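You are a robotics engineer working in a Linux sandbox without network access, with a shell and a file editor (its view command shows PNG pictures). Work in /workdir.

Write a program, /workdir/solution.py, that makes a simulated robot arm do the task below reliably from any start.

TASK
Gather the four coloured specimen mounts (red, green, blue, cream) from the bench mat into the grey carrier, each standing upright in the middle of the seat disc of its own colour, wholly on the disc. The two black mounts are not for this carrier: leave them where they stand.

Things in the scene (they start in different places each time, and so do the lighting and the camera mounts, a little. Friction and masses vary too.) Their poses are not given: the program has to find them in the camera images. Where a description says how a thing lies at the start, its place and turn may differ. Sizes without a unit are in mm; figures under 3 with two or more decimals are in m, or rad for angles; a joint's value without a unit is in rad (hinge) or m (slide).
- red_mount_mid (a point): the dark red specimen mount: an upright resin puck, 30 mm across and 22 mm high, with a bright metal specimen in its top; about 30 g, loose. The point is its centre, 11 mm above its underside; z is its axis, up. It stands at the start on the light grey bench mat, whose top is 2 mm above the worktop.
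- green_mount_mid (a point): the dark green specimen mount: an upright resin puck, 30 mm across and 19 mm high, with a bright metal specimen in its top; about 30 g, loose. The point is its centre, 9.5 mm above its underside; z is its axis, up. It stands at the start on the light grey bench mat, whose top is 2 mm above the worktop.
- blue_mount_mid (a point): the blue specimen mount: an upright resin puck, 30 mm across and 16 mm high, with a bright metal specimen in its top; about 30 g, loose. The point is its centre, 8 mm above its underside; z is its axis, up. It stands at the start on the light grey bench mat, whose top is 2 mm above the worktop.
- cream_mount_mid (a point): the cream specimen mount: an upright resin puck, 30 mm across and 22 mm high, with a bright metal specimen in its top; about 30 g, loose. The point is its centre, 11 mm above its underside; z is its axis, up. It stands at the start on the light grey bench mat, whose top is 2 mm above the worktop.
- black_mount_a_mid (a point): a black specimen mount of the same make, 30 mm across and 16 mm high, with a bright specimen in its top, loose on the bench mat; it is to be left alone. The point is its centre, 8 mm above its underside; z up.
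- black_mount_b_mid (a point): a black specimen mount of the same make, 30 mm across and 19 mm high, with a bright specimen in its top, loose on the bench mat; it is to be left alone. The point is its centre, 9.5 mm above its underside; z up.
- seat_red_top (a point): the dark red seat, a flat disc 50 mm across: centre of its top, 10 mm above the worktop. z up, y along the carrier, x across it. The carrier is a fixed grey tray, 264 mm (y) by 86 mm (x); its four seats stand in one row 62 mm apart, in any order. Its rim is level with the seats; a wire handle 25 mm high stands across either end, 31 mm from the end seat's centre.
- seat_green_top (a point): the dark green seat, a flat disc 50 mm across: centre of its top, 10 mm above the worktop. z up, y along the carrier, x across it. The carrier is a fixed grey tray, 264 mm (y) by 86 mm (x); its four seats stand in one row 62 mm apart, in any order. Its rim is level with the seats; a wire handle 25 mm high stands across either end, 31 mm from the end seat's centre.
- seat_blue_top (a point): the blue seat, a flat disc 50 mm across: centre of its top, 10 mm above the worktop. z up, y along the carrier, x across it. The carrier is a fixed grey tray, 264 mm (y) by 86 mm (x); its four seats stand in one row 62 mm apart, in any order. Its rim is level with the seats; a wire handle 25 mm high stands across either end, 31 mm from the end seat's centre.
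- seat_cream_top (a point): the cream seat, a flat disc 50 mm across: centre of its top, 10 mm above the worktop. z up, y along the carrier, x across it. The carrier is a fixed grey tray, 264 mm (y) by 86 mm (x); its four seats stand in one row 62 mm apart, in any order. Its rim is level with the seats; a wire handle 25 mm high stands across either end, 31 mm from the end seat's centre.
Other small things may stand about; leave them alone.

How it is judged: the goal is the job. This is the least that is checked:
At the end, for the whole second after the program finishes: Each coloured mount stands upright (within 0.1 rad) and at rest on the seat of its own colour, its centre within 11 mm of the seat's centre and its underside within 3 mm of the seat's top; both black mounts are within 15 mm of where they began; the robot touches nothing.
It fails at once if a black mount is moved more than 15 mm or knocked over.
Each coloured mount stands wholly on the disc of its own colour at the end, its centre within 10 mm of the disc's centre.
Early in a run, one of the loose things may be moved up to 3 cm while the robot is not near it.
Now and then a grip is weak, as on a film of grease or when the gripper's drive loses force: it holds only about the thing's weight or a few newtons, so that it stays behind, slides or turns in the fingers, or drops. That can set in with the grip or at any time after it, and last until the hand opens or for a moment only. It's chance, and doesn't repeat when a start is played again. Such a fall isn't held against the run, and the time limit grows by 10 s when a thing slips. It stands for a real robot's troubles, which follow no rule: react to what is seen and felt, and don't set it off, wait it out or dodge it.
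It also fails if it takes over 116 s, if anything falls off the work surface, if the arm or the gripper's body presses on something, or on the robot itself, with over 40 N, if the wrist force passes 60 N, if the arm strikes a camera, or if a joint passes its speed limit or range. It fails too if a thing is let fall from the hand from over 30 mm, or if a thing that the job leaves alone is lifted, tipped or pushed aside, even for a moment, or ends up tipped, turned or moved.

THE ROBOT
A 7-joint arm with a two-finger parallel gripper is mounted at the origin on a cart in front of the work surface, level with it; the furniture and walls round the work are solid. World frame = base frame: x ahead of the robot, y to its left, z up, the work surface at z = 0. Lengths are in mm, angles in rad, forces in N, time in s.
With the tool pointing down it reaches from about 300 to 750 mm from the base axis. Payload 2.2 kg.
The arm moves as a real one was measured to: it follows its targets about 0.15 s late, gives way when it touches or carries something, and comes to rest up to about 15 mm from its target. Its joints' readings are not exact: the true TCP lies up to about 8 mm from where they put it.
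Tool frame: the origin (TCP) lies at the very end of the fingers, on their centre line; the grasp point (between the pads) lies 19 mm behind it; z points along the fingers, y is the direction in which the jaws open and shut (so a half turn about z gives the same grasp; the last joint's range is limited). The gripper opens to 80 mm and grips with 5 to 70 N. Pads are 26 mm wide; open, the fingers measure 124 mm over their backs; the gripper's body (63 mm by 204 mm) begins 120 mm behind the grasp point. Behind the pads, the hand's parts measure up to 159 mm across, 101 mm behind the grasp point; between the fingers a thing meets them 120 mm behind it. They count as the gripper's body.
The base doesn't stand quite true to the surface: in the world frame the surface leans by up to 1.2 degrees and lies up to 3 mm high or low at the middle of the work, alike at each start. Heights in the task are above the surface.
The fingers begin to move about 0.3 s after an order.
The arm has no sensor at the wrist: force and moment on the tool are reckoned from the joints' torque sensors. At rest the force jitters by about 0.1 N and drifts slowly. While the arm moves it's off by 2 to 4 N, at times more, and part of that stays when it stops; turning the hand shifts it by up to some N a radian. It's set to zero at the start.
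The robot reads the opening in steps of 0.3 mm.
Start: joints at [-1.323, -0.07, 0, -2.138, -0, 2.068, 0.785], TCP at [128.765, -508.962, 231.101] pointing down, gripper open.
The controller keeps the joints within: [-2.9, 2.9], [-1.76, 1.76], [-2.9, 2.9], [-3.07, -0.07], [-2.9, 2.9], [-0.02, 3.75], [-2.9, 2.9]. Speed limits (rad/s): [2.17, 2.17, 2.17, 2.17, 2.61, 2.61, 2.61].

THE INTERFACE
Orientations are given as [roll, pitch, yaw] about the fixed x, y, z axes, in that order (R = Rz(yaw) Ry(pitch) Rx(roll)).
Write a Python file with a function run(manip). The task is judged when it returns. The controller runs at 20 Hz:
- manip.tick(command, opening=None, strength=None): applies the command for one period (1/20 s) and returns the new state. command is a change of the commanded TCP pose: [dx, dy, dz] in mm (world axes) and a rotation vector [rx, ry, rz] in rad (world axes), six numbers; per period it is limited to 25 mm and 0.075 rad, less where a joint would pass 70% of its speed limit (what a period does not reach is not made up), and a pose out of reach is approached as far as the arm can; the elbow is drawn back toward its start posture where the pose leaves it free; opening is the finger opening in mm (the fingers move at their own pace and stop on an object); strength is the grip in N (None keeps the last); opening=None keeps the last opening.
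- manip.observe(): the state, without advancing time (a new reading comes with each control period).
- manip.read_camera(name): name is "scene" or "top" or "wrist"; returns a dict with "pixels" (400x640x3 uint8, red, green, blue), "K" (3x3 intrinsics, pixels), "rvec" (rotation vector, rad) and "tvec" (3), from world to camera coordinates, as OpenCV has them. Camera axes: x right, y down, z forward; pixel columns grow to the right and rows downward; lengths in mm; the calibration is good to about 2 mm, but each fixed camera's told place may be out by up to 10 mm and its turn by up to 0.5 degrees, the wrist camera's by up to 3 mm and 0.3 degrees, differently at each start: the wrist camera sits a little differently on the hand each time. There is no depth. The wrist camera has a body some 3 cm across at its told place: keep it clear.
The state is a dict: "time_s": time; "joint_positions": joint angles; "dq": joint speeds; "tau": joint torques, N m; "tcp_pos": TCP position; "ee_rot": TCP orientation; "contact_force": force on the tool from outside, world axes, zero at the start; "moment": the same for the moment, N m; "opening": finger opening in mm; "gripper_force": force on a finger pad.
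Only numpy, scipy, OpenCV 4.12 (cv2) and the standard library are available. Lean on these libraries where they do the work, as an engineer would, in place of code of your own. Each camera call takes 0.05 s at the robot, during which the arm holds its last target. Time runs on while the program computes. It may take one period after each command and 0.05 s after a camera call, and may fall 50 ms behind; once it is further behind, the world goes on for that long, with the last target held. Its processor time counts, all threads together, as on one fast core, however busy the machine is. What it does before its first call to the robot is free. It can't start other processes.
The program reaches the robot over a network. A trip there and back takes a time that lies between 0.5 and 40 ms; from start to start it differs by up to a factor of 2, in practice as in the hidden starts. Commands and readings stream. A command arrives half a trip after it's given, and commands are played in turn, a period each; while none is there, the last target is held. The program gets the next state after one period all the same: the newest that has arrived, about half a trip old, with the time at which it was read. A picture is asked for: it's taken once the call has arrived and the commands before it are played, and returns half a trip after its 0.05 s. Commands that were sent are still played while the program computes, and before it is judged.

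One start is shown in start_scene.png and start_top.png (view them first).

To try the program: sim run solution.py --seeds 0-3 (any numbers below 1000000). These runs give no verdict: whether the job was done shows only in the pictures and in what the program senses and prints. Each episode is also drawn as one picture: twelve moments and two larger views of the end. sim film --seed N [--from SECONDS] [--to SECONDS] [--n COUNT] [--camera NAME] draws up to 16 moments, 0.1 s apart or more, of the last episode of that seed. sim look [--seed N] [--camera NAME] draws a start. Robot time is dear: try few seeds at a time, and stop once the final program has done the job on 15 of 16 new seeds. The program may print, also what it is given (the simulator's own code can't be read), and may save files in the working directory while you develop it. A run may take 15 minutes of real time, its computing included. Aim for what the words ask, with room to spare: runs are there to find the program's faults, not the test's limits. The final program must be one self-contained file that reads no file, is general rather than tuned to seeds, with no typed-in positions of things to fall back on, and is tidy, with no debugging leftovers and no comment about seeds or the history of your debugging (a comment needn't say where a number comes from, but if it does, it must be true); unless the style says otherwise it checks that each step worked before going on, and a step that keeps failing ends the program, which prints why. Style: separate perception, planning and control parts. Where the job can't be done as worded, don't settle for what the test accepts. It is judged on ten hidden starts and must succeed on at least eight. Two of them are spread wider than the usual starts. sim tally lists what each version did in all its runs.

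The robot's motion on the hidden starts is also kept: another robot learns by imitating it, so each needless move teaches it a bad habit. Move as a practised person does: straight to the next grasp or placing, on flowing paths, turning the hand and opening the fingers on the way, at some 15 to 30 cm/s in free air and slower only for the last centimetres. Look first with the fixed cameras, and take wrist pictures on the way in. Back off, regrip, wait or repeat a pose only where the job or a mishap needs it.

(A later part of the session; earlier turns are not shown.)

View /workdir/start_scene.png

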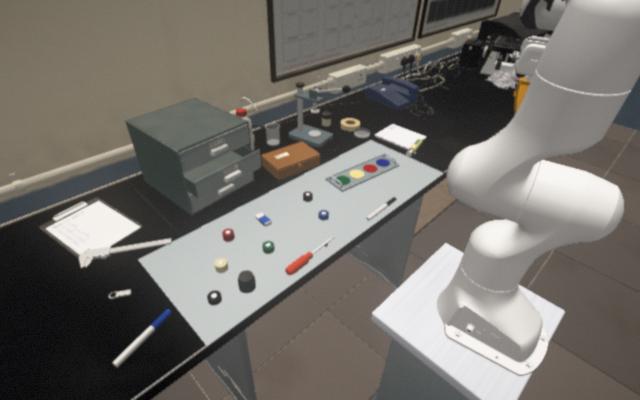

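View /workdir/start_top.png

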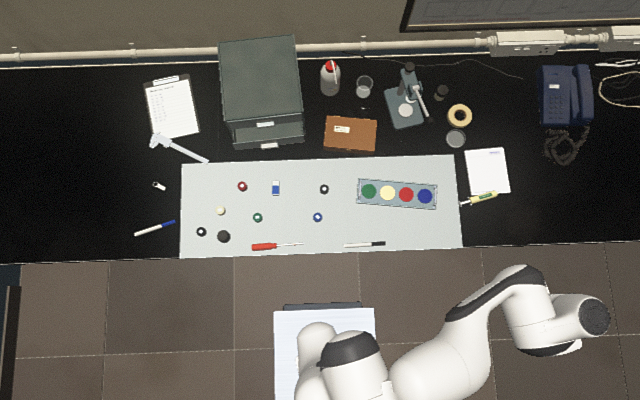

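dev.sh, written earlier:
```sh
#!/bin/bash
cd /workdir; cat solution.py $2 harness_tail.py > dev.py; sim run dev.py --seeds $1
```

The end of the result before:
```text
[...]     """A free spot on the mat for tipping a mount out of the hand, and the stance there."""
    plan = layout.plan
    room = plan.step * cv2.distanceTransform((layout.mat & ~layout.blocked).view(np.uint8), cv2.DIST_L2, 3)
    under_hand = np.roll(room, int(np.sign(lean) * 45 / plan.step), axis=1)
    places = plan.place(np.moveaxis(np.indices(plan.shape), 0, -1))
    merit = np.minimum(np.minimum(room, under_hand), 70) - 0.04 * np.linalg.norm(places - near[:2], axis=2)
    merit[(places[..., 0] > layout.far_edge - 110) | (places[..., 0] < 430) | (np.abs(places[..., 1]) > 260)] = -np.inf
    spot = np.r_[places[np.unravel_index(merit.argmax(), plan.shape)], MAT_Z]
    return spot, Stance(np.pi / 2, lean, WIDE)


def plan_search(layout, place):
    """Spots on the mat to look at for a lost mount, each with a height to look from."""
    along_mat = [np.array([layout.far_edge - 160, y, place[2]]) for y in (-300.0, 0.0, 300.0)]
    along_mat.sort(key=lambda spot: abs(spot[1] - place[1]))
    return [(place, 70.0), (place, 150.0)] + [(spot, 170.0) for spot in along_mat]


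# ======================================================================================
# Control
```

```bash
cd /workdir && cat solution.py | sed -n 1,560p
```

```bash
cd /workdir && cat solution.py | sed -n 561,1100p
```

```bash
cd /workdir && cat dev.sh fall_tail.py; cat trace.py | head -80; sim tally | tail -30
```

```text
"""Gather four coloured specimen mounts onto the carrier seats of their own colour.

The overhead camera gives the layout, the wrist camera refines each mount and seat on the
way in, and the mounts are set down by touch. Lengths are in mm, angles in rad.
"""
from collections import Counter, deque
from dataclasses import dataclass, replace
from itertools import permutations

import cv2
import numpy as np
from scipy.optimize import least_squares
from scipy.spatial.transform import Rotation

# The things
HEIGHT = {"red": 22.0, "green": 19.0, "blue": 16.0, "cream": 22.0}
MOUNT_R = 15.0
SEAT_R = 25.0
SEAT_PITCH = 62.0
CARRIER_SIZE = (264.0, 86.0)
MAT_Z = 2.0
SEAT_Z = 10.0
UP = np.array([0.0, 0.0, 1.0])

# The hand, in the tool frame; a finger's y counts outward from its pad
FINGER_TIP = np.array([11.0, 1.0, -0.5])
FINGER_HEEL = np.array([11.4, 38.3, -121.3])
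FINGER_HULL = np.array([[x, y, z] for x in (-14, 13) for y, z in
                        ((-1, 2), (3, 2), (29, -70), (42, -122), (42, -150), (-1, -150))], float)
HAND_HULL = np.array([[x, y, -139] for x in (-30, 30) for y in (-100, 100)]
                     + [[90, y, -184] for y in (-15, 20)], float)
PAD_HALF_WIDTH = 13.0
HAND_LENGTH = 312.0             # from the flange

# The arm
FLANGE_REACH = (360.0, 770.0)   # from the base axis, with the elbow neither folded nor straight
JOINT_SPEED_LIMITS = np.array([2.17] * 4 + [2.61] * 3)


class TaskError(Exception):
    """A step keeps failing, so the job cannot go on."""


def unit(vector):
    return vector / max(np.linalg.norm(vector), 1e-9)


def heading(angle):
    return np.array([np.cos(angle), np.sin(angle), 0.0])


def bearing(vector):
    return np.arctan2(vector[1], vector[0])


def finger_points(points, side, opening):
    return points * [1, side, 1] + [0, side * opening / 2, 0]


def hand_rotation(yaw, lean):
    """Tool pointing down, with the hand leaning away from its camera side by `lean`."""
    return Rotation.from_euler("xyz", np.stack(np.broadcast_arrays(np.pi, -lean, yaw), -1))


# ======================================================================================
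# Perception
# ======================================================================================

LINEAR_LIGHT = (255 * np.linspace(0, 1, 256) ** 2.2).astype(np.float32)
MIN_TINT = {"red": 0.08, "green": 0.04, "blue": 0.07, "cream": 0.03}
EDGE_BIAS = 0.15                # pixels by which an outline reads too small


class View:
    """A camera pose with its picture, and a mask of the pixels that the hand hides."""

    def __init__(self, K, R, centre, pixels):
        self.K, self.R, self.centre, self.pixels = K, R, centre, pixels
        self.hidden = np.zeros(pixels.shape[:2], np.uint8)

    @classmethod
    def of(cls, shot):
        R = Rotation.from_rotvec(np.array(shot["rvec"], float)).as_matrix()
        return cls(np.array(shot["K"], float), R, -R.T @ np.array(shot["tvec"], float), shot["pixels"])

    def project(self, points):
        p = (points - self.centre) @ (self.K @ self.R).T
        return p[..., :2] / np.maximum(p[..., 2:], 1.0)

    def sample(self, image, points, outside=0):
        grid = self.project(points).astype(np.float32)[None]
        return cv2.remap(image, grid, None, cv2.INTER_NEAREST, borderValue=outside)[0]

    def cover(self, mask, points):
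        """Mark the picture of a convex body in `mask`."""
        corners = np.round(self.project(points)).astype(np.int32)
        cv2.fillConvexPoly(mask, cv2.convexHull(corners), 1)

    def share_in_sight(self, body):
        return 1 - self.sample(self.hidden, body.grown(3).rims(), outside=1).mean()


class Plan:
    """A view resampled onto a level plane: rows run along world x, columns along world y."""

    def __init__(self, view, centre, size, step, hidden=None):
        self.step = step
        self.shape = tuple(int(s / step) + 1 for s in size)
        self.corner = centre[:2] - step * (np.array(self.shape) - 1) / 2
        warp = view.K @ view.R @ np.column_stack(
            [[0, step, 0], [step, 0, 0], np.r_[self.corner, centre[2]] - view.centre])
        flags = cv2.INTER_LINEAR | cv2.WARP_INVERSE_MAP
        self.pixels = cv2.warpPerspective(view.pixels, warp, self.shape[::-1], flags=flags)
        self.seen = cv2.warpPerspective(255 * (view.hidden if hidden is None else hidden), warp,
                                        self.shape[::-1], flags=flags, borderValue=255) == 0

    def place(self, cell):
        return self.corner + self.step * np.asarray(cell)

    def cell(self, place):
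        return np.round((place[..., :2] - self.corner) / self.step).astype(int)

    def mat_colour(self):
        """The mat is the commonest bright thing."""
        sample = self.pixels[self.seen][::7].astype(np.float32)
        if len(sample) < 10:
            return np.full(3, 255, np.float32)
        light = sample.sum(1)
        return np.maximum(np.median(sample[light >= np.median(light)], axis=0), 40)

    def balanced(self):
        """Colours relative to the mat's; unseen cells read as mat."""
        return np.where(self.seen[..., None], self.pixels / self.mat_colour(), np.float32(1))

    def disc(self, outer, inner=0.0):
        """Averaging kernel over a disc or ring."""
        n = int(31 / self.step)
        radius = self.step * np.hypot(*np.mgrid[-n:n + 1, -n:n + 1])
        kernel = ((radius >= inner) & (radius <= outer)).astype(np.float32)
        return kernel / kernel.sum()

    def mount_kernel(self):
        """A coloured ring with a colourless specimen in it and no colour round it."""
        return self.disc(14, 8.5) - self.disc(24, 19) - 0.7 * self.disc(4)

    def seat_kernel(self):
        return self.disc(23) - 0.5 * self.disc(30, 27)

    def best_match(self, values, kernel, allowed=None):
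        _, score, _, (column, row) = cv2.minMaxLoc(cv2.filter2D(values, -1, kernel), allowed)
        return self.place((row, column)), score


def tint(rgb, colour):
    """How strongly each pixel shows the colour; zero on anything grey."""
    r, g, b = cv2.split(rgb)
    if colour == "red":
        value = r - np.maximum(g, b) - np.maximum(g - b, 0)
    elif colour == "green":
        value = np.minimum(g - r, 2 * (g - b))
    elif colour == "blue":
        value = np.minimum(b - r, 2 * (b - g))
    else:
        value = np.minimum(r, g) - b - 3 * np.maximum(np.abs(r - g) - 0.12, 0)
    return np.maximum(value, 0)


def off_mat(rgb):
    """Where something other than the bare mat shows."""
    differs = (np.abs(rgb - 1).max(2) > 0.14).astype(np.uint8)
    return cv2.morphologyEx(differs, cv2.MORPH_OPEN, np.ones((2, 2), np.uint8)) > 0


class Layout:
    """The bench as the overhead camera sees it: mat, seats, mounts and clutter."""

    def __init__(self, view):
        self.plan = Plan(view, np.array([500.0, 0.0, 14.0]), (520, 1200), 2.0)
        self.mat = self._find_mat()
        self.rgb = self._balance()
        self.far_edge = self.plan.place((np.nonzero(self.mat.sum(1) > 150)[0].max() + 2, 0))[0]
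        self.blocked = off_mat(self.rgb)
        self.seats, self.along = self._find_seats()
        self.mounts = self._find_mounts()

    def _find_mat(self):
        grey = cv2.cvtColor(self.plan.pixels, cv2.COLOR_RGB2GRAY)
        bright = (grey > 0.78 * np.percentile(grey[::4, ::4], 80)).astype(np.uint8)
        bright = cv2.morphologyEx(bright, cv2.MORPH_OPEN, np.ones((11, 11), np.uint8))
        contours, _ = cv2.findContours(bright, cv2.RETR_EXTERNAL, cv2.CHAIN_APPROX_SIMPLE)
        if not contours:
            raise TaskError("the mat is not in the overhead picture")
        box = cv2.boxPoints(cv2.minAreaRect(max(contours, key=cv2.contourArea)))
        mat = cv2.fillConvexPoly(np.zeros_like(grey), np.round(box).astype(np.int32), 1)
        return cv2.erode(mat, np.ones((5, 5), np.uint8)) > 0

    def _balance(self):
        """Divide out the mat's colour and the slow change of light across it."""
        rows, columns = np.array(np.nonzero(self.mat)) / 100
        basis = np.column_stack([np.ones_like(rows), rows, columns, columns ** 2])
        pixels = self.plan.pixels[self.mat]
        terms, sample = basis[::23], pixels[::23].astype(float)
        bare = np.abs(sample - np.median(sample, 0)).max(1) < 20
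        for _ in range(2):
            shading = np.linalg.lstsq(terms[bare], sample[bare], rcond=None)[0]
            bare = np.abs(sample - terms @ shading).max(1) < 9
        rgb = np.ones(self.plan.pixels.shape, np.float32)
        rgb[self.mat] = pixels / (basis @ shading)
        return rgb

    def _find_seats(self):
        """Fit the row to the three strong colours; the pale seat is a bright disc in grey."""
        plan, strong = self.plan, ("red", "green", "blue")
        found = np.array([plan.best_match(tint(self.rgb, c), plan.seat_kernel())[0] for c in strong])
        along = np.linalg.svd(found - found.mean(0))[2][0]
        slots = np.round((found - found[0]) @ along / SEAT_PITCH)
        origin = found.mean(0) - SEAT_PITCH * slots.mean() * along
        misfit = np.abs(origin + SEAT_PITCH * slots[:, None] * along - found).max()
        if misfit > 8 or len(set(slots)) < 3 or np.ptp(slots) > 3:
            raise TaskError("the coloured seats do not form a row in the overhead picture")
        place = lambda slot: origin + SEAT_PITCH * slot * along
        pale = cv2.filter2D(self.rgb[..., 0], -1, plan.disc(22) - plan.disc(31, 28))
        vacant = [s for s in np.arange(slots.max() - 3, slots.min() + 4) if s not in slots]
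        cream = max(vacant, key=lambda s: pale[tuple(plan.cell(place(s)))])
        seats = {c: np.r_[place(s), SEAT_Z] for c, s in zip((*strong, "cream"), (*slots, cream))}
        return seats, np.r_[along, 0.0]

    def _find_mounts(self):
        allowed = self.mat.astype(np.uint8)
        for seat in self.seats.values():
            self._stamp(allowed, seat, 42, 0)
        mounts = {}
        for colour in HEIGHT:
            place, score = self.plan.best_match(tint(self.rgb, colour), self.plan.mount_kernel(), allowed)
            if score < MIN_TINT[colour]:
                raise TaskError(f"the {colour} mount is not in the overhead picture")
            mounts[colour] = np.r_[place, MAT_Z]
        return mounts

    def _stamp(self, mask, place, radius, value):
        row, column = self.plan.cell(place)
        cv2.circle(mask, (int(column), int(row)), int(radius / self.plan.step), value, -1)

    @property
    def middle(self):
        return np.mean(list(self.seats.values()), axis=0)

    def on_carrier(self, place):
        offset = place - self.middle
        return (abs(offset @ self.along) < CARRIER_SIZE[0] / 2
                and abs(offset @ np.cross(UP, self.along)) < CARRIER_SIZE[1] / 2)

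    def remove(self, colour):
        """Forget the spot where a mount stood at the start."""
        self._stamp(self.blocked.view(np.uint8), self.mounts[colour], 22, 0)


class Surroundings:
    """What stands round a mount, on a small grid centred on it."""

    SIZE, STEP = 140.0, 2.0

    def __init__(self, layout, place):
        n = int(self.SIZE / self.STEP / 2)
        self.offsets = self.STEP * np.moveaxis(np.mgrid[-n:n + 1, -n:n + 1], 0, -1)
        cells = np.clip(layout.plan.cell(place[:2] + self.offsets), 0, np.array(layout.plan.shape) - 1)
        self.blocked = layout.blocked[cells[..., 0], cells[..., 1]]
        self.blocked &= np.linalg.norm(self.offsets, axis=2) > 22

    def update(self, view, mount):
        hidden = view.hidden.copy()
        view.cover(hidden, mount.grown(4).rims())
        plan = Plan(view, mount.centre, (self.SIZE, self.SIZE), self.STEP, hidden)
        rgb = plan.balanced()
        dark = ((rgb.max(2) < 0.6) | ~plan.seen).view(np.uint8)
        worktop = cv2.morphologyEx(dark, cv2.MORPH_OPEN, np.ones((31, 31), np.uint8))      # wider than any thing
        self.blocked[plan.seen] = (off_mat(rgb) & (cv2.dilate(worktop, None) == 0))[plan.seen]

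    def points(self):
        return self.offsets[self.blocked & ~(cv2.erode(self.blocked.view(np.uint8), None) > 0)]


class WristCamera:
    """The wrist camera, with its true seat on the hand found from the fingers it sees."""

    def __init__(self, shot, state):
        self.first = view = View.of(shot)
        tool = Rotation.from_euler("xyz", state["ee_rot"]).as_matrix()
        self.told_R = view.R @ tool
        self.told_centre = tool.T @ (view.centre - state["tcp_pos"])
        self.error = self._calibrate(view, state["opening"])

    def _calibrate(self, view, opening):
        def project(points, error):
            turn = Rotation.from_rotvec(error[3:]).as_matrix()
            p = (points - self.told_centre - error[:3]) @ (view.K @ turn @ self.told_R).T
            return p[..., :2] / p[..., 2:]

        orange = cv2.inRange(cv2.cvtColor(view.pixels, cv2.COLOR_RGB2HSV), (12, 150, 25), (28, 255, 255))
        labels = cv2.connectedComponents(orange)[1]
        model, seen = [], []
        for side, corner, outward in ((-1, FINGER_TIP, (0.5, -1)), (1, FINGER_TIP, (-0.5, -1)),
                                      (1, FINGER_HEEL, (1, 0))):
            u, v = project(finger_points(np.array([11, 12, -85.0]), side, opening), np.zeros(6)).astype(int)
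            finger = np.argwhere(labels == labels[v, u])[:, ::-1]
            seen.append(finger[np.argpartition(finger @ outward, -3)[-3:]].mean(0))
            model.append(finger_points(corner, side, opening))
        sigma = np.array([[0.6, 0.6], [0.6, 0.6], [1.0, 2.0]])
        fit = least_squares(lambda e: np.r_[((project(np.array(model), e) - seen) / sigma).ravel(),
                                            e[:3] / 2, e[3:] / 0.003], np.zeros(6))
        return fit.x if fit.cost < 25 and np.abs(fit.x[:3]).max() < 5 else np.zeros(6)

    def view(self, shot, opening, held):
        """The view in a picture just taken."""
        told = View.of(shot)
        tool = told.R.T @ self.told_R
        return self.view_from(told.centre - tool @ self.told_centre, tool, opening, held, told.pixels)

    def view_from(self, tcp, tool, opening, held, pixels=None):
        """The view from a tool pose. Without pixels it serves to tell what would be in sight."""
        view = View(self.first.K, Rotation.from_rotvec(self.error[3:]).as_matrix() @ self.told_R @ tool.T,
                    tcp + tool @ (self.told_centre + self.error[:3]),
                    self.first.pixels if pixels is None else pixels)
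        bodies = [finger_points(FINGER_HULL, side, opening) for side in (-1, 1)]
        for points in bodies + ([held.grown(2).rims()] if held else []):
            view.cover(view.hidden, tcp + points @ tool.T)
        return view


@dataclass
class Cylinder:
    """A mount, or a seat if its height is zero. `support` is the share of its outline seen."""
    centre: np.ndarray
    axis: np.ndarray
    radius: float
    height: float
    support: float = 0.0

    @property
    def lying(self):
        return abs(self.axis[2]) < 0.5

    @property
    def foot(self):
        return self.centre - UP * (self.radius if self.lying else self.height / 2)

    def grown(self, margin):
        return Cylinder(self.centre, self.axis, self.radius + margin, self.height + margin)

    def cross_axes(self):
        first = unit(np.cross(self.axis, UP if self.lying else [1.0, 0.0, 0.0]))
        return np.array([first, np.cross(self.axis, first)])

    def rims(self):
        angles = np.linspace(0, 2 * np.pi, 48, endpoint=False)
        ring = self.radius * np.column_stack([np.cos(angles), np.sin(angles)]) @ self.cross_axes()
        return self.centre + np.vstack([ring - self.axis * self.height / 2, ring + self.axis * self.height / 2])

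    def outline(self, view, count=48):
        """Evenly spread points of the silhouette, with their outward normals in the picture."""
        rims = self.rims()
        pixels = view.project(rims)
        hull = cv2.convexHull(pixels.astype(np.float32), returnPoints=False).ravel()
        loop = np.r_[hull, hull[0]]
        sides = np.diff(pixels[loop], axis=0)
        length = np.r_[0, np.cumsum(np.linalg.norm(sides, axis=1))]
        at = (np.arange(count) + 0.5) * length[-1] / count
        points = np.column_stack([np.interp(at, length, rims[loop, k]) for k in range(3)])
        normals = sides[np.searchsorted(length, at) - 1] @ [[0, -1], [1, 0]]
        return points, normals / np.linalg.norm(normals, axis=1, keepdims=True)


def find_edges(view, pixels, normals, reach, cluttered):
    """The middle of a colour step along each normal, however blurred, and whether there is one.

    On the bare mat the outermost step is the silhouette; among other edges it is the nearest.
    """
    steps = np.arange(-reach, reach + 0.1, 0.5)
    grid = (pixels[:, None] + steps[:, None] * normals[:, None]).astype(np.float32)
    profile = LINEAR_LIGHT[cv2.remap(view.pixels, grid, None, cv2.INTER_LINEAR)]
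    hidden = cv2.remap(view.hidden, grid, None, cv2.INTER_NEAREST, borderValue=1)[:, 2:-2] > 0
    slope = np.linalg.norm(profile[:, 4:] - profile[:, :-4], axis=2) * ~hidden
    if cluttered:
        slope = slope * np.exp(-(steps[2:-2] / reach * 1.5) ** 2)
    strongest = slope.max(1, keepdims=True)
    weight = np.maximum(slope - 0.35 * strongest, 0)
    runs = np.cumsum(weight[:, ::-1] == 0, axis=1)[:, ::-1]
    chosen = np.where(weight > (0.64 if cluttered else 0.2) * strongest, runs, len(steps)).min(1, keepdims=True)
    weight = weight * (runs == chosen)
    cut_off = ((weight > 0) & (cv2.dilate(hidden.view(np.uint8), np.ones((1, 3), np.uint8)) > 0)).any(1)
    offset = weight @ steps[2:-2] / (weight.sum(1) + 1e-9) + EDGE_BIAS
    found = (strongest[:, 0] > 5) & ~cut_off & ~hidden[:, hidden.shape[1] // 2]
    return pixels + offset[:, None] * normals, found


def fit_outline(view, guess, stray=False):
    """Move a cylinder of known size until its silhouette lies on the picture's edges.

    A stray mount may lie among other edges, and at any angle.
    """
    body = guess
    for reach in (5, 4, 4) if stray else (8, 7, 7):
        points, normals = body.outline(view)
        edges, found = find_edges(view, view.project(points), normals, reach, stray)
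        if found.sum() < 16:
            return guess
        arms, edges, normals = points[found] - body.centre, edges[found], normals[found]
        pivots = body.cross_axes() / body.radius if stray else np.zeros((0, 3))
        swings = np.cross(pivots[:, None], arms)

        def misfit(x):
            moved = body.centre + x[:3] + arms + np.tensordot(x[3:], swings, 1)
            return np.r_[0.02 * x[2], 0.2 * x[3:], ((view.project(moved) - edges) * normals).sum(1)]

        fit = least_squares(misfit, np.zeros(3 + len(pivots)), loss="soft_l1", f_scale=0.2, max_nfev=12, ftol=1e-3)
        axis = Rotation.from_rotvec(fit.x[3:] @ pivots).apply(body.axis)
        support = np.sum(np.abs(fit.fun[-len(arms):]) < 0.8) / len(points)
        body = replace(body, centre=body.centre + fit.x[:3], axis=axis, support=support)
    return body


def standing_mount(colour, foot):
    return Cylinder(foot + UP * HEIGHT[colour] / 2, UP, MOUNT_R, HEIGHT[colour])


def seat_disc(top):
    return Cylinder(top, UP, SEAT_R, 0.0)


def see_standing(view, colour, foot, reach):
    """The upright mount within about `reach` of where it is expected, or None."""
    plan = Plan(view, foot + UP * HEIGHT[colour], (2 * reach + 40,) * 2, 1.5)
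    place, score = plan.best_match(tint(plan.balanced(), colour), plan.mount_kernel())
    if score < MIN_TINT[colour]:
        return None
    mount = fit_outline(view, standing_mount(colour, np.r_[place, foot[2]]))
    return mount if mount.support > 0.6 and abs(mount.foot[2] - foot[2]) < 25 else None


def see_again(view, mount):
    """A mount that was seen a moment ago, however it lies, or None."""
    again = fit_outline(view, match_outlines(view, [mount], 10)[0][1], stray=True)
    return again if again.support > 0.6 and abs(again.centre[2] - mount.centre[2]) < 20 else None


def see_seat(view, colour, top):
    """Centre of the seat's top near where it is expected, or None."""
    plan = Plan(view, top, (130, 130), 1.5)
    place, score = plan.best_match(tint(plan.balanced(), colour), plan.seat_kernel())
    if score < MIN_TINT[colour]:
        return None
    seat = fit_outline(view, seat_disc(np.r_[place, top[2]]))
    return seat.centre if seat.support > 0.65 and abs(seat.centre[2] - top[2]) < 25 else None


def fit_carrier_shift(view, tops, expected, shift, trust):
    """How far the seats lie from where they are expected, given the shift known so far.

    A seat's direction from the camera is far surer than its distance, so with two or more
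    seats their known spacing sets the depth.
    """
    rows, values = [trust * np.eye(3)], [trust * shift]
    for colour, top in tops.items():
        ray = unit(top - view.centre)
        weight = np.eye(3) - 0.85 * np.outer(ray, ray)
        rows.append(weight)
        values.append(weight @ (top - expected[colour]))
    return np.linalg.lstsq(np.vstack(rows), np.hstack(values), rcond=None)[0]


def see_specimen(view, colour, foot, reach):
    """The foot of a mount standing within `reach` of `foot`, told from its specimen, or None.

    The specimen is a colourless, pale spot with the mount's colour on every side.
    """
    plan = Plan(view, foot + UP * HEIGHT[colour], (2 * reach + 90,) * 2, 1.0)
    rgb = plan.balanced()
    values, paleness = tint(rgb, colour), rgb.min(2)
    ring, core = plan.disc(13, 9), plan.disc(3.5)
    rows, columns = np.indices(ring.shape) - len(ring) // 2
    quarters = [ring * (rows * a >= 0) * (columns * b >= 0) for a in (-1, 1) for b in (-1, 1)]
    around = np.min([cv2.filter2D(values, -1, q / q.sum()) for q in quarters], axis=0)
    contrast = around - cv2.filter2D(np.where(plan.seen, values, np.float32(1)), -1, core)
    places = plan.place(np.moveaxis(np.indices(plan.shape), 0, -1))
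    contrast *= ((np.linalg.norm(places - foot[:2], axis=2) < reach) & (contrast > 0.5 * around)
                 & (cv2.filter2D(paleness, -1, core - 1.04 * ring) > 0))
    best = np.unravel_index(contrast.argmax(), plan.shape)
    if contrast[best] < MIN_TINT[colour]:
        return None
    peak = (contrast > 0.7 * contrast[best]) & (np.linalg.norm(places - places[best], axis=2) < 8)
    return np.r_[places[peak].mean(0), foot[2]]


def specimen_direction(view, colour, mount):
    """The way the specimen faces, told from whether it shows in the end turned to the camera."""
    facing = mount.axis * np.sign(mount.axis @ (view.centre - mount.centre))
    face = mount.centre + facing * mount.height / 2
    mat = Plan(view, mount.foot, (150, 150), 3.0).mat_colour()
    core, ring = (view.sample(view.pixels, Cylinder(face, facing, radius, 0.0).rims()) / mat for radius in (2.5, 11.0))
    if colour == "cream":
        shows = np.median(core[:, 2]) > 1.15 * np.median(ring[:, 2])
    else:
        shows = np.median(core.min(1)) > 1.6 * np.median(ring.min(1)) + 0.03
    return facing if shows else -facing


def match_outlines(view, bodies, reach):
    """Slide each body's silhouette up to `reach` pixels to where edges best follow it: (score, body)."""
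    outlines = [body.outline(view) for body in bodies]
    pixels = np.round([view.project(points) for points, _ in outlines]).astype(int)
    low, high = pixels.min((0, 1)) - reach, pixels.max((0, 1)) + reach + 1
    size, middle = tuple(map(int, high - low)), tuple(map(float, (low + high - 1) / 2))
    patch = cv2.getRectSubPix(view.pixels, size, middle, patchType=cv2.CV_32F)
    patch = cv2.GaussianBlur(np.log(patch + 25), None, 0.8)
    clear = 1 - cv2.getRectSubPix(view.hidden, size, middle)
    slopes = np.array([cv2.Sobel(patch, -1, *order, scale=1 / 8) for order in ((1, 0), (0, 1))])
    slope = np.take_along_axis(slopes, (slopes ** 2).sum(0).argmax(2)[None, ..., None], 3)[..., 0] * clear
    bins = 16
    across = np.abs(np.tensordot([heading(a)[:2] for a in np.arange(bins) * np.pi / bins], slope, 1))
    follows = np.tanh(np.maximum(across - 1.5 * np.roll(across, bins // 2, axis=0), 0) / 0.03)
    matches = []
    for body, starts, (_, normals) in zip(bodies, pixels - low - reach, outlines):
        directions = np.round(bearing(normals.T) / np.pi * bins).astype(int) % bins
        score = np.mean([follows[d, v:v + 2 * reach + 1, u:u + 2 * reach + 1]
                         for (u, v), d in zip(starts, directions)], axis=0)
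        _, best, _, cell = cv2.minMaxLoc(score)
        ray = np.linalg.solve(view.K @ view.R, np.r_[view.project(body.centre) + cell - reach, 1.0])
        matches.append((best, replace(body, centre=view.centre + ray * (body.centre[2] - view.centre[2]) / ray[2])))
    return matches


def see_stray(view, colour, ground):
    """A mount anywhere in the picture, at about the level of `ground`, or None.

    Its axis points up only if its specimen shows on top.
    """
    plan = Plan(view, ground + UP * 18, (500, 500), 2.5)
    mat = plan.mat_colour()

    def has_colour(body):
        inside = (view.sample(view.pixels, body.grown(-4).rims()) / mat).astype(np.float32)
        return np.percentile(tint(inside[None], colour), 30) > 0.5 * MIN_TINT[colour]

    foot = see_specimen(view, colour, ground + 3 * UP, 80)
    mount = None if foot is None else see_again(view, standing_mount(colour, foot))
    if mount and mount.support > 0.75 and has_colour(mount):
        return mount

    blobs = cv2.filter2D(tint(plan.balanced(), colour), -1, plan.disc(12))
    matches = []
    for _ in range(6):
        _, strength, _, (column, row) = cv2.minMaxLoc(blobs)
        if strength < MIN_TINT[colour]:
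            break
        cv2.circle(blobs, (column, row), int(32 / plan.step), 0, -1)
        foot = np.r_[plan.place((row, column)), ground[2] + 3]
        lying = [Cylinder(foot + UP * MOUNT_R, heading(a), MOUNT_R, HEIGHT[colour]) for a in np.arange(12) * np.pi / 12]
        matches += match_outlines(view, [standing_mount(colour, foot)] + lying, 36)
    guesses = [body for _, body in sorted(matches, key=lambda match: -match[0]) if has_colour(body)][:5]
    found = [fit_outline(view, guess, stray=True) for guess in guesses]
```

```text
    mount = max((m for m in found if m.support > 0.7 and -10 < m.foot[2] - ground[2] < 26),
                key=lambda m: m.support, default=None)
    return mount and replace(mount, axis=specimen_direction(view, colour, mount))


# ======================================================================================
# Planning
# ======================================================================================

WIDE, NARROW = 47.0, 39.0       # jaw openings round a mount
GRASP_DEPTH = 2.0               # fingertips below the mount's centre
MAX_GRASP_HEIGHT = 8.0          # fingertips above what the mount stands on
FAR_LEAN = 0.2                  # keeps the hand off the furniture behind the mat
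MAX_OVERHANG = 25.0             # of the hand, past the mat's far edge
EASY_TWIST, MAX_TWIST = 1.1, 2.5
TIPPING_LEANS = (0.95, -0.85)   # for standing a mount up; less toward the camera's side, to keep it clear
INVERTED_LEAN = 0.55            # at the grasp of a mount that stands on its specimen
YAWS = np.arange(-np.pi, 1.5 * np.pi, np.pi / 36)


@dataclass
class Stance:
    """How the hand is held at a grasp or a placing."""
    yaw: float
    lean: float
    opening: float


def plan_order(start, mounts, seats):
    """The order of colours with the shortest way."""
    def length(order):
        stops = [start] + [p for c in order for p in (mounts[c], seats[c])]
        return np.linalg.norm(np.diff(np.array(stops)[:, :2], axis=0), axis=1).sum()
    return list(min(permutations(mounts), key=length))


def wrist_twist(yaw, place):
    """The last joint's angle with the hand pointing down over a place."""
    return np.pi / 4 + bearing(place) - yaw


@dataclass
class Site:
    """A place for the hand, with the obstacle points round it (relative to it)."""
    place: np.ndarray
    obstacles: np.ndarray
    finger_thickness: float
    room_behind: float

    def clearance(self, yaws, opening):
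        """Least gap between the open fingers and the obstacles, for each yaw."""
        cos, sin = np.cos(yaws)[:, None], np.sin(yaws)[:, None]
        x, y = self.obstacles.T
        across = np.abs(x * cos + y * sin) - PAD_HALF_WIDTH
        outward = np.abs(y * cos - x * sin) - opening / 2 - self.finger_thickness
        gap = np.hypot(np.maximum(across, 0), np.maximum(outward, 0)) + np.minimum(np.maximum(across, outward), 0)
        return gap.min(1, initial=50.0)

    def costs(self, yaws, lean):
        """For each yaw, the cost of the better opening, and that opening."""
        crowding = np.array([(np.maximum(12 - self.clearance(yaws, opening), 0) / 5) ** 2 + extra
                             for opening, extra in ((WIDE, 0.0), (NARROW, 1.5))])
        tools = hand_rotation(yaws, lean).as_matrix()
        overhang = (tools[:, 0] @ HAND_HULL.T).max(1) - self.room_behind
        reach = np.linalg.norm(self.place[:2] - HAND_LENGTH * tools[:, :2, 2], axis=1)
        twist = wrist_twist(yaws, self.place)
        cost = (crowding.min(0) + (np.maximum(overhang - MAX_OVERHANG, 0) / 5) ** 2
                + ((reach - np.clip(reach, *FLANGE_REACH)) / 8) ** 2 + 0.2 * (twist - EASY_TWIST) ** 2)
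        cost[np.abs(twist) > MAX_TWIST] = np.inf
        return cost, np.where(crowding.argmin(0) == 0, WIDE, NARROW)

    def cost(self, stance):
        return self.costs(np.array([stance.yaw]), stance.lean)[0][0]


def mat_site(layout, place, around):
    """A site on the mat, among what is seen round it and the carrier's rim."""
    corners = np.array([[1, 1], [1, -1], [-1, -1], [-1, 1]]) * CARRIER_SIZE / 2
    rim = np.linspace(corners, np.roll(corners, 1, axis=0), 50).reshape(-1, 2)
    rim = layout.middle + rim @ [layout.along, np.cross(UP, layout.along)]
    return Site(place, np.vstack([around.points(), (rim - place)[:, :2]]), 12.0, layout.far_edge - place[0])


def carrier_site(layout, place, occupied):
    """A site on the carrier, among its handles and the seated mounts."""
    across = np.linspace(-35, 35, 29)[:, None] * np.cross(UP, layout.along)
    points = [layout.middle + end * (2 * SEAT_PITCH - 2) * layout.along + across for end in (-1, 1)]
    points += [standing_mount(c, layout.seats[c]).rims()[:48:2] for c in occupied]
    return Site(place, (np.vstack(points) - place)[:, :2], 8.0, layout.far_edge - place[0])


def plan_stances(twist, pick, drop):
    """Stances for a grasp and its placing: clear of things, with little turning of the wrist."""
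    pick_twist, drop_twist = wrist_twist(YAWS, pick.place), wrist_twist(YAWS, drop.place)
    turning = 0.4 * ((pick_twist - twist)[:, None] ** 2 + (pick_twist[:, None] - drop_twist) ** 2)
    options = []
    for lean, extra in ((0.0, 0.0), (FAR_LEAN, 1.5)):
        (pick_cost, pick_opening), (drop_cost, drop_opening) = pick.costs(YAWS, lean), drop.costs(YAWS, lean)
        total = extra + turning + pick_cost[:, None] + drop_cost
        i, j = np.unravel_index(total.argmin(), total.shape)
        options.append((total[i, j], Stance(YAWS[i], lean, pick_opening[i]), Stance(YAWS[j], lean, drop_opening[j])))
    return min(options, key=lambda option: option[0])[1:]


def grasp_point(mount, stance):
    """Where the tool point goes; a leaning hand grips with the low corner of its fingertips."""
    height = min(mount.centre[2] - mount.foot[2] - GRASP_DEPTH, MAX_GRASP_HEIGHT)
    return mount.foot + height * UP + np.sin(stance.lean) * (8 * UP + 12 * heading(stance.yaw))


def plan_toppled_grasp(twist, pick, mount):
    """Stance at a mount on its side (jaws across its axis) or on its specimen (hand leaning)."""
    if mount.lying:
        yaws, lean = bearing(mount.axis) + np.pi * np.arange(-2, 3), 0.0
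    else:       # leaning toward the base would bring the wrist's axes into line
        yaws, lean = YAWS[np.cos(YAWS - bearing(pick.place)) < 0.35], INVERTED_LEAN
    cost, opening = pick.costs(yaws, lean)
    best = np.argmin(cost + 0.4 * (wrist_twist(yaws, pick.place) - twist) ** 2)
    return Stance(yaws[best], lean, opening[best])


def plan_tipping(layout, near, lean):
    """A free spot on the mat for tipping a mount out of the hand, and the stance there."""
    plan = layout.plan
    room = plan.step * cv2.distanceTransform((layout.mat & ~layout.blocked).view(np.uint8), cv2.DIST_L2, 3)
    under_hand = np.roll(room, int(np.sign(lean) * 45 / plan.step), axis=1)
    places = plan.place(np.moveaxis(np.indices(plan.shape), 0, -1))
    merit = np.minimum(np.minimum(room, under_hand), 70) - 0.04 * np.linalg.norm(places - near[:2], axis=2)
    merit[(places[..., 0] > layout.far_edge - 110) | (places[..., 0] < 430) | (np.abs(places[..., 1]) > 260)] = -np.inf
    spot = np.r_[places[np.unravel_index(merit.argmax(), plan.shape)], MAT_Z]
    return spot, Stance(np.pi / 2, lean, WIDE)


def plan_search(layout, place):
    """Spots on the mat to look at for a lost mount, each with a height to look from."""
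    along_mat = [np.array([layout.far_edge - 160, y, place[2]]) for y in (-300.0, 0.0, 300.0)]
    along_mat.sort(key=lambda spot: abs(spot[1] - place[1]))
    return [(place, 70.0), (place, 150.0)] + [(spot, 170.0) for spot in along_mat]


# ======================================================================================
# Control
# ======================================================================================

PERIOD = 0.05
SPEED, ACCELERATION = 265.0, 800.0
TURN_SPEED, TURN_ACCELERATION = 1.2, 4.0
RISE_SPEED, SINK_SPEED, TOUCH_SPEED = 180.0, 120.0, 25.0
GRIP_FORCE = 30.0
MAX_FORCE = 15.0
MOVE_TIMEOUT = 9.0
LAG_WEIGHTS = np.array([0.0, 0.0, 0.18, 0.35, 0.31, 0.16])      # the arm's answer to past commands
SLACK_TRAVEL = 30.0             # over which joint friction reverses
SLACK_ERROR = np.array([[1.0, 8.0], [3.0, -2.0]])       # (outward, up) tip error by (outward, up) motion
SWING_TIME = 0.03               # outward tip error per upward speed
FUNNEL = ([2.0, 5.0, 10.0, 25.0, 70.0], [0.0, 22.0, 38.0, 50.0, 60.0])      # height kept by distance to go


def pursue(velocity, offset, speed, acceleration, gain=8.0):
    """Next velocity of a motion that speeds up, cruises and comes softly to rest at `offset`."""
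    knee = 0.8 * acceleration / gain
    braking = np.sqrt(1.6 * acceleration * np.linalg.norm(offset) + knee ** 2) - knee
    change = unit(offset) * min(speed, braking) - velocity
    return velocity + unit(change) * min(np.linalg.norm(change), acceleration * PERIOD)


def skirt_base(here, offset, clearance):
    """The level offset to a goal, swung outward if the straight way passes too near the base."""
    radius, length = np.linalg.norm(here), np.linalg.norm(offset)
    inward = bearing(-here)
    angle = (bearing(offset) - inward + np.pi) % (2 * np.pi) - np.pi
    tangent = np.arcsin(min(clearance / radius, 1))
    if abs(angle) >= tangent or length < radius * np.cos(angle):
        return offset
    return length * heading(inward + np.sign(angle) * tangent)[:2]


class Arm:
    """Streams a smooth reference pose and cancels the arm's sag and friction offset."""

    def __init__(self, manip):
        self.manip = manip
        self.state = manip.observe()
        self.reference = self.position.copy()
        self.attitude = np.array([self.state["ee_rot"][2], 0.0])
        self.velocity, self.turn_rate, self.offset = np.zeros(3), np.zeros(2), np.zeros(3)
        self.commands = deque([self.position] * len(LAG_WEIGHTS), len(LAG_WEIGHTS))
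        self.sent_position, self.sent_rotation = self.position, hand_rotation(*self.attitude)
        self.drift, self.slack = np.zeros(3), np.zeros(2)
        self.turn_lag = 0.0
        self.jaws = None
        self.start_move()

    @property
    def position(self):
        return np.array(self.state["tcp_pos"], float)

    @property
    def rotation(self):
        return Rotation.from_euler("xyz", self.state["ee_rot"])

    @property
    def time(self):
        return self.state["time_s"]

    @property
    def opening(self):
        return self.state["opening"]

    @property
    def lift_force(self):
        return self.state["contact_force"][2]

    @property
    def twist(self):
        return wrist_twist(self.attitude[0], self.reference)

    def step(self, in_contact=False):
        """Advance the reference by one period. In contact the height offset is left alone."""
        self.reference = self.reference + self.velocity * PERIOD
        self.attitude = self.attitude + self.turn_rate * PERIOD
        command, rotation = self.reference - self.offset, hand_rotation(*self.attitude)
        target = command - self._friction_error()
        turn = (rotation * self.sent_rotation.inv()).as_rotvec() + self._lost_turn()
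        before = self.time
        self.state = self.manip.tick(np.r_[target - self.sent_position, turn], opening=self.jaws, strength=GRIP_FORCE)
        self.sent_position, self.sent_rotation = target, rotation
        skipped = int(np.clip(round((self.time - before) / PERIOD) - 1, 0, len(LAG_WEIGHTS)))
        self.commands.extendleft([self.commands[0]] * skipped + [command])
        self.drift = self.position - LAG_WEIGHTS @ np.array(self.commands) - self.offset
        gain = 0.3 / (1 + (np.linalg.norm(self.velocity[:2]) / 80) ** 2) * np.array([1, 1, not in_contact])
        gain[2] /= 1 + (self.velocity[2] / 40) ** 2
        self.offset = self.offset + np.clip(gain * self.drift, -4, 4)

    def _lost_turn(self):
        """A little of any turn that is missing beyond lag and sag, as after a limited command."""
        missing = (self.sent_rotation * self.rotation.inv()).as_rotvec()
        self.turn_lag = max(0.9 * self.turn_lag, 0.3 * np.linalg.norm(self.turn_rate))
        return unit(missing) * np.clip(0.15 * (np.linalg.norm(missing) - self.turn_lag - 0.06), 0, 0.015)

    def _friction_error(self):
        """Joint friction shifts the tip in the arm's plane according to the way it last moved."""
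        plane = np.array([heading(bearing(self.reference)), UP])
        travel = plane @ self.velocity * PERIOD
        self.slack += (unit(travel) - self.slack) * (1 - np.exp(-np.linalg.norm(travel) / SLACK_TRAVEL))
        return (SLACK_ERROR @ self.slack + [SWING_TIME * self.velocity[2], 0]) @ plane

    def hold(self):
        """One period at rest against something, without leaning on it any harder."""
        self.velocity, self.turn_rate, offset = np.zeros(3), np.zeros(2), self.offset
        self.step()
        self.offset = offset

    def start_move(self):
        self.origin = self.reference.copy()
        self.rising = True
        self.deadline = self.time + MOVE_TIMEOUT

    def distance(self, goal):
        return np.linalg.norm((goal - self.position)[:2])

    def fly(self, goal, stance, floor=0.0, sink_speed=SINK_SPEED, in_contact=False):
        """One period of an arch that rises clear, crosses over and comes straight down on `goal`.

        The hand stays at least `floor` above the goal, and sinks only as it comes into line.
        """
        to_go = np.linalg.norm((goal - self.reference)[:2])
        to_turn = np.array([stance.yaw, stance.lean]) - self.attitude
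        span = np.linalg.norm((goal - self.origin)[:2])
        misfit = to_go + 25 * np.linalg.norm(to_turn)
        misfit = max(misfit, np.linalg.norm(self.drift[:2]) - 1.5)
        height = goal[2] + max(np.interp(misfit, FUNNEL[0], [min(floor, 0), *FUNNEL[1][1:]]), floor)
        if span > 100 and to_go > FUNNEL[0][-1]:
            height = max(height, np.interp(to_go, (FUNNEL[0][-1], span), (height, self.origin[2])))
        risen = self.reference[2] - self.origin[2]
        self.rising &= height - self.reference[2] > 8
        pace = np.clip((risen - 19) / 33, 0, 1) ** 2 if self.rising else 1.0
        pace *= np.interp(np.abs(self.state["dq"] / JOINT_SPEED_LIMITS).max(), (0.4, 0.65), (1.0, 0.3))

        turn_speed = np.clip(1.2 * np.linalg.norm(to_turn) / (to_go / SPEED + 0.15), 0.2, TURN_SPEED)
        self.turn_rate = pursue(self.turn_rate, to_turn, pace * turn_speed, TURN_ACCELERATION)
        climb = np.array([height - self.reference[2]])
        lean_in = max(self.sent_rotation.apply(UP) @ heading(bearing(self.reference)), 0)
        level = skirt_base(self.reference[:2], (goal - self.reference)[:2], FLANGE_REACH[0] + HAND_LENGTH * lean_in)
        self.velocity = np.r_[
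            pursue(self.velocity[:2], level, pace * SPEED, ACCELERATION),
            pursue(self.velocity[2:], climb, RISE_SPEED if climb[0] > 0 else sink_speed, ACCELERATION)]
        self.step(in_contact)

    def is_overdue(self):
        return self.time > self.deadline

    def is_blocked(self):
        return self.lift_force > MAX_FORCE or np.linalg.norm(self.state["contact_force"][:2]) > MAX_FORCE + 5

    def hover(self, ground, height, stance):
        """Fly to a height over a place and come to rest."""
        self.start_move()
        while not self.is_overdue():
            self.fly(ground, stance, floor=height)
            at_rest = np.abs(self.turn_rate).max() < 0.1 and np.linalg.norm(self.velocity) < 20
            if at_rest and np.linalg.norm(ground + height * UP - self.position) < 6:
                return

    def stop_sinking(self):
        """Take the load off a contact."""
        self.reference[2] = self.position[2] - 0.5

    def open_jaws(self, opening):
        """Open the fingers with the arm at rest, and return as soon as a mount would be free."""
        self.jaws, deadline = opening, self.time + 1.5
        while self.opening < 2 * MOUNT_R + 2:
            if self.time > deadline:
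                raise TaskError("the gripper does not open")
            self.hold()


# ======================================================================================
# The job
# ======================================================================================

MAX_MISHAPS = 5                 # per mount
SEAT_TOLERANCE = 7.0
EMPTY_OPENING = 15.0
TOUCH_FORCE = 3.0
MAX_OVERTRAVEL = 14.0           # of the reference, below where a touch is expected
FIRST_LOOK, LAST_LOOK = 120.0, 30.0     # distances to go at which wrist pictures are taken
UNSEEN_FLOOR, SEEN_FLOOR = 45.0, 26.0   # heights kept over a mount until the first and the last of them
REPLAN_COST = 1.4               # rise in a stance's cost that is worth a change of plan


class Mishap(Exception):
    """A step did not work, and the mount has to be looked for near `place`."""

    def __init__(self, colour, reason, place):
        super().__init__(f"{colour} mount: {reason}")
        self.colour, self.place = colour, place


class Job:
    """Places are in the arm's own frame; less `shift`, they are places in the overhead layout."""

    def __init__(self, manip):
        self.manip = manip
        self.layout = Layout(View.of(manip.read_camera("top")))
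        self.camera = WristCamera(manip.read_camera("wrist"), manip.observe())
        self.arm = Arm(manip)
        self.shift = np.zeros(3)
        self.carrier_seen = False
        self.pending = plan_order(self.arm.position, self.layout.mounts, self.layout.seats)
        self.unchecked = None           # the colour last set down, until it is seen on its seat
        self.strays = {}                # mounts found again after a mishap
        self.held = None                # the mount in the hand, in the tool frame
        self.last_view = None
        self.mishaps = Counter()
        self.carrier_disturbed = False

    def run(self):
        done = False
        while not done:
            try:
                if self.pending:
                    self.transfer(self.pending[0])
                else:
                    self.withdraw()
                    done = True
            except Mishap as mishap:
                self.recover(mishap)

    # ---- looking ----

    @property
    def seated(self):
        return [colour for colour in HEIGHT if colour not in self.pending]

    def seat(self, colour):
        return self.layout.seats[colour] + self.shift

    def look(self):
        self.last_view = self.camera.view(self.manip.read_camera("wrist"), self.arm.opening, self.held)
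        return self.last_view

    def outlook(self):
        """What would be in sight in a picture taken now."""
        arm = self.arm
        return self.camera.view_from(arm.position + arm.velocity * PERIOD / 2, arm.rotation.as_matrix(),
                                     arm.opening, self.held)

    def seats_in_sight(self, view, place):
        colours = [c for c in HEIGHT if view.share_in_sight(seat_disc(self.seat(c))) > 0.85]
        return sorted(colours, key=lambda c: np.linalg.norm(self.seat(c) - place))

    def locate_carrier(self, view, place):
        """Correct `shift` from the seats in sight that are nearest to a place; tell if any was found."""
        seen = {c: see_seat(view, c, self.seat(c)) for c in self.seats_in_sight(view, place)[:2]}
        tops = {c: top for c, top in seen.items() if top is not None}
        if tops:
            trust = 0.15 if self.carrier_seen else 0.02
            self.shift = fit_carrier_shift(view, tops, self.layout.seats, self.shift, trust)
            self.carrier_seen = True
        return bool(tops)

    def glance_at_carrier(self):
        """Look at the carrier in passing, if it is in sight; tell whether a picture was taken."""
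        here = self.arm.position
        if abs(here[1] - self.layout.middle[1]) > 60 or len(self.seats_in_sight(self.outlook(), here)) < 2:
            return False
        self.locate_carrier(self.look(), here)
        return True

    def check_seated(self, view, colour):
        self.locate_carrier(view, self.seat(colour))
        foot = see_specimen(view, colour, self.seat(colour), 2 * SEAT_TOLERANCE)
        if foot is None or np.linalg.norm(foot - self.seat(colour)) > SEAT_TOLERANCE:
            raise Mishap(colour, "it does not stand in the middle of its seat", self.seat(colour))

    def check_last_placing(self):
        """Once the rising fingers are out of the way, check the mount that they have let go."""
        if self.unchecked and self.arm.position[2] - self.arm.origin[2] > 22:
            colour, self.unchecked = self.unchecked, None
            self.check_seated(self.look(), colour)

    # ---- moving mounts ----

    def transfer(self, colour):
        stray = self.stand_up(colour, self.strays[colour]) if colour in self.strays else None
        drop = carrier_site(self.layout, self.layout.seats[colour], self.seated)
        release = self.pick_up(colour, stray, lambda site: plan_stances(self.arm.twist, site, drop))
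        self.set_down(colour, release)
        self.pending.remove(colour)
        self.unchecked = colour

    def site(self, place, around):
        if self.layout.on_carrier(place):
            return carrier_site(self.layout, place, self.seated)
        return mat_site(self.layout, place, around)

    def pick_up(self, colour, stray, plan):
        """Go to the mount, refining its place on the way, and grasp it.

        `plan` turns a site into the stance for the grasp and one for later, which is returned.
        """
        arm, layout = self.arm, self.layout
        place = stray.foot - self.shift if stray else layout.mounts[colour]
        mount = stray or standing_mount(colour, place + self.shift)
        around = Surroundings(layout, place)
        site = self.site(place, around)
        stance, later = plan(site)
        planned_cost = site.cost(stance)
        glance_due = not self.carrier_seen
        floor, look_within, misses = UNSEEN_FLOOR, FIRST_LOOK, 0
        arm.start_move()
        while True:
            goal = grasp_point(mount, stance)
            arm.fly(goal, stance, floor)
            if not arm.rising:
                arm.jaws = stance.opening
            if floor == 0 and np.linalg.norm(goal - arm.reference) < 3 and arm.position[2] - goal[2] < 12:
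                break
            if arm.is_overdue() or arm.is_blocked():
                raise Mishap(colour, "the hand cannot get to it", mount.foot)
            if misses > 2:
                raise Mishap(colour, "it is not in sight", mount.foot)
            self.check_last_placing()
            distance = arm.distance(goal)
            if distance >= look_within:
                glance_due = glance_due and not self.glance_at_carrier()
            elif not self.unchecked and (distance < 8 or self.outlook().share_in_sight(mount) > 0.9):
                view = self.look()
                seen = see_again(view, mount) if stray else see_standing(view, colour, mount.foot, 55)
                if seen is None:
                    misses += distance < 8
                    look_within = max(0.6 * distance, 8.0)
                    continue
                mount = self.on_its_support(seen)
                close = arm.distance(mount.foot) < LAST_LOOK + 10
                floor, look_within = (0.0, 0.0) if close else (SEEN_FLOOR, LAST_LOOK)
                around.update(view, mount)
                site = self.site(mount.foot - self.shift if self.carrier_seen else place, around)
                if site.cost(stance) > planned_cost + REPLAN_COST:
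                    stance, later = plan(site)
                    planned_cost = site.cost(stance)
        self.grasp(colour, mount, goal, stance)
        layout.remove(colour)
        return later

    def grasp(self, colour, mount, goal, stance):
        """Close the fingers as the hand settles; grip anew once if the grip feels weak."""
        arm = self.arm
        for retry in (False, True):
            if retry:
                arm.open_jaws(NARROW)
            arm.jaws, deadline = 0.0, arm.time + 0.9
            while arm.time < deadline and arm.opening > EMPTY_OPENING:
                arm.fly(goal, stance, in_contact=arm.opening < 2 * MOUNT_R + 4)
                if arm.state["gripper_force"] > GRIP_FORCE / 2 and EMPTY_OPENING < arm.opening < 2 * MOUNT_R + 3:
                    to_tool = arm.rotation.inv()
                    self.held = Cylinder(to_tool.apply(mount.centre - arm.position) * [1, 0, 1],
                                         to_tool.apply(mount.axis), mount.radius, mount.height)
                    return
            if arm.opening <= EMPTY_OPENING:
                break
        raise Mishap(colour, "the fingers get no hold on it", mount.foot)

    def set_down(self, colour, stance, spot=None):
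        """Carry the mount to its seat, or to a spot on the mat, lower it until it touches, and let go."""
        arm = self.arm
        rotation = hand_rotation(stance.yaw, stance.lean)
        hang = np.r_[rotation.apply(self.held.centre)[:2], rotation.apply(self.held.rims())[:, 2].min()]
        arm.start_move()
        look_within = FIRST_LOOK if spot is None else 0.0
        free_forces = deque([arm.lift_force], 8)
        last_held = arm.position
        while True:
            target = self.seat(colour) if spot is None else spot
            goal = target - hang
            above, distance = arm.reference[2] - goal[2], arm.distance(goal)
            landing = distance < 10 and above < 22 and not arm.rising
            arm.fly(goal, stance, -MAX_OVERTRAVEL - 3, min(TOUCH_SPEED + 5 * max(above - 5, 0), SINK_SPEED),
                    in_contact=landing and above < 8)
            if arm.opening < EMPTY_OPENING:
                raise Mishap(colour, "it slipped from the fingers", np.r_[last_held[:2], MAT_Z + self.shift[2]])
            if arm.state["gripper_force"] > 1:
                last_held = arm.position
            sure = TOUCH_FORCE if arm.position[2] - goal[2] < 7 else 3 * TOUCH_FORCE
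            touching = arm.lift_force > np.median(free_forces) + sure
            if (landing and (touching or above < -MAX_OVERTRAVEL)) or (distance < 15 and arm.is_blocked()):
                break
            if arm.is_overdue():
                raise TaskError(f"the hand cannot get to where the {colour} mount belongs")
            if not landing:
                free_forces.append(arm.lift_force)
            if distance < look_within and self.seats_in_sight(self.outlook(), target):
                found = self.locate_carrier(self.look(), target)
                look_within = 0.0 if distance < (60 if found else 15) else 0.4 * distance
        arm.stop_sinking()
        arm.open_jaws(stance.opening)
        self.held = None

    def withdraw(self):
```

```text
#!/bin/bash
cd /workdir; cat solution.py $2 harness_tail.py > dev.py; sim run dev.py --seeds $1
# development only: let go of each mount once, in mid-carry
_fly=Arm.fly; _did=set()
def fly(a,goal,st,*r,**k):
    j=_J[0]
    if j.held and j.pending[0] not in _did and not a.rising and a.distance(goal)<(60,220,130,300)[len(_did)] and len(_did)<3:
        _did.add(j.pending[0]); a.jaws=34.; a._t=a.time
    if j.held and getattr(a,'_t',None) and a.time>a._t+.12: a.jaws=0.; a._t=None
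    _fly(a,goal,st,*r,**k)
Arm.fly=fly

_g=globals()
def _wrap(name,fmt):
    f=_g[name]
    def w(*a,**k):
        r=f(*a,**k); print('   ',name,'%.2f'%_J[0].arm.time,fmt(a,r)); return r
    _g[name]=w
_J=[]
_cy=lambda m: None if m is None else '%s ax%s s%.2f'%(m.foot,m.axis if m.axis[2]!=1 else '',m.support)
_wrap('see_standing',lambda a,r:(a[1],round(_J[0].arm.distance(a[2])),_cy(r)))
_wrap('see_again',lambda a,r:_cy(r))
_wrap('see_stray',lambda a,r:_cy(r))
_wrap('specimen_direction',lambda a,r:r)
_wrap('see_specimen',lambda a,r:(a[1],None if r is None else r-a[2]))
_st=lambda s:'(%.2f %.1f %d)'%(s.yaw,s.lean,s.opening)
_wrap('plan_stances',lambda a,r:'%s %s clear %.0f %.0f'%(_st(r[0]),_st(r[1]),a[1].clearance(np.array([r[0].yaw]),r[0].opening)[0],a[2].clearance(np.array([r[1].yaw]),r[1].opening)[0]))
_wrap('plan_tipping',lambda a,r:(r[0],_st(r[1])))
_i=Job.__init__
def _init(s,m): _i(s,m);_J.append(s)
Job.__init__=_init
_lc=Job.locate_carrier
def lc(s,v,p):
    r=_lc(s,v,p);print('    shift %.2f'%s.arm.time,round(s.arm.distance(p)),s.shift,'' if r else 'NONE');return r
Job.locate_carrier=lc
_gr=Job.grasp
def gr(s,c,m,goal,st):
    _gr(s,c,m,goal,st);print('    grasp %.2f'%s.arm.time,s.held.centre,s.arm.position-goal)
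Job.grasp=gr
_ss=Arm.stop_sinking
def ss(a):
    j=_J[0];low=(a.position+a.rotation.apply(j.held.rims()))[:,2].min();ctr=a.position+a.rotation.apply(j.held.centre)
    print('    touch %.2f'%a.time,np.r_[ctr[:2],low]-j.seat(j.pending[0]),'ref %.1f F %.1f'%(a.reference[2]-a.position[2],a.lift_force));_ss(a)
Arm.stop_sinking=ss
version 1, probe0.py: 4 runs, on seeds 0-3; peak wrist force 0 N, highest fall 0 mm, largest shift of a thing to be left alone 0 mm
version 2, probe1.py: 2 runs, on seeds 0,5; peak wrist force 4 N, highest fall 0 mm, largest shift of a thing to be left alone 0 mm
version 3, dev.py: 2 runs, on seeds 0,5; peak wrist force 8 N, highest fall 0 mm, largest shift of a thing to be left alone 0 mm
version 4, dev.py: 4 runs, on seeds 1-4; peak wrist force 8 N, highest fall 1 mm, largest shift of a thing to be left alone 0 mm
version 5, dev.py: 3 runs, on seeds 0,2,4; peak wrist force 12 N, highest fall 0 mm, largest shift of a thing to be left alone 0 mm
version 6, dev.py: 3 runs, on seeds 6-8; peak wrist force 2 N, highest fall 0 mm, largest shift of a thing to be left alone 0 mm
version 7, dev.py: 2 runs, on seeds 6-7; peak wrist force 10 N, highest fall 27 mm, largest shift of a thing to be left alone 0 mm
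version 8, dev.py: 6 runs, on seeds 10-15; peak wrist force 10 N, highest fall 0 mm, largest shift of a thing to be left alone 0 mm
version 9, dev.py: 2 runs, on seeds 16-17; peak wrist force 19 N, highest fall 36 mm, largest shift of a thing to be left alone 0 mm
version 10, dev.py: 4 runs, on seeds 16-19; peak wrist force 15 N, highest fall 51 mm, largest shift of a thing to be left alone 0 mm
version 11, dev.py: 5 runs, on seeds 20,204,226,262,287; peak wrist force 10 N, highest fall 0 mm, largest shift of a thing to be left alone 0 mm
The program as it stands hasn't run.
```

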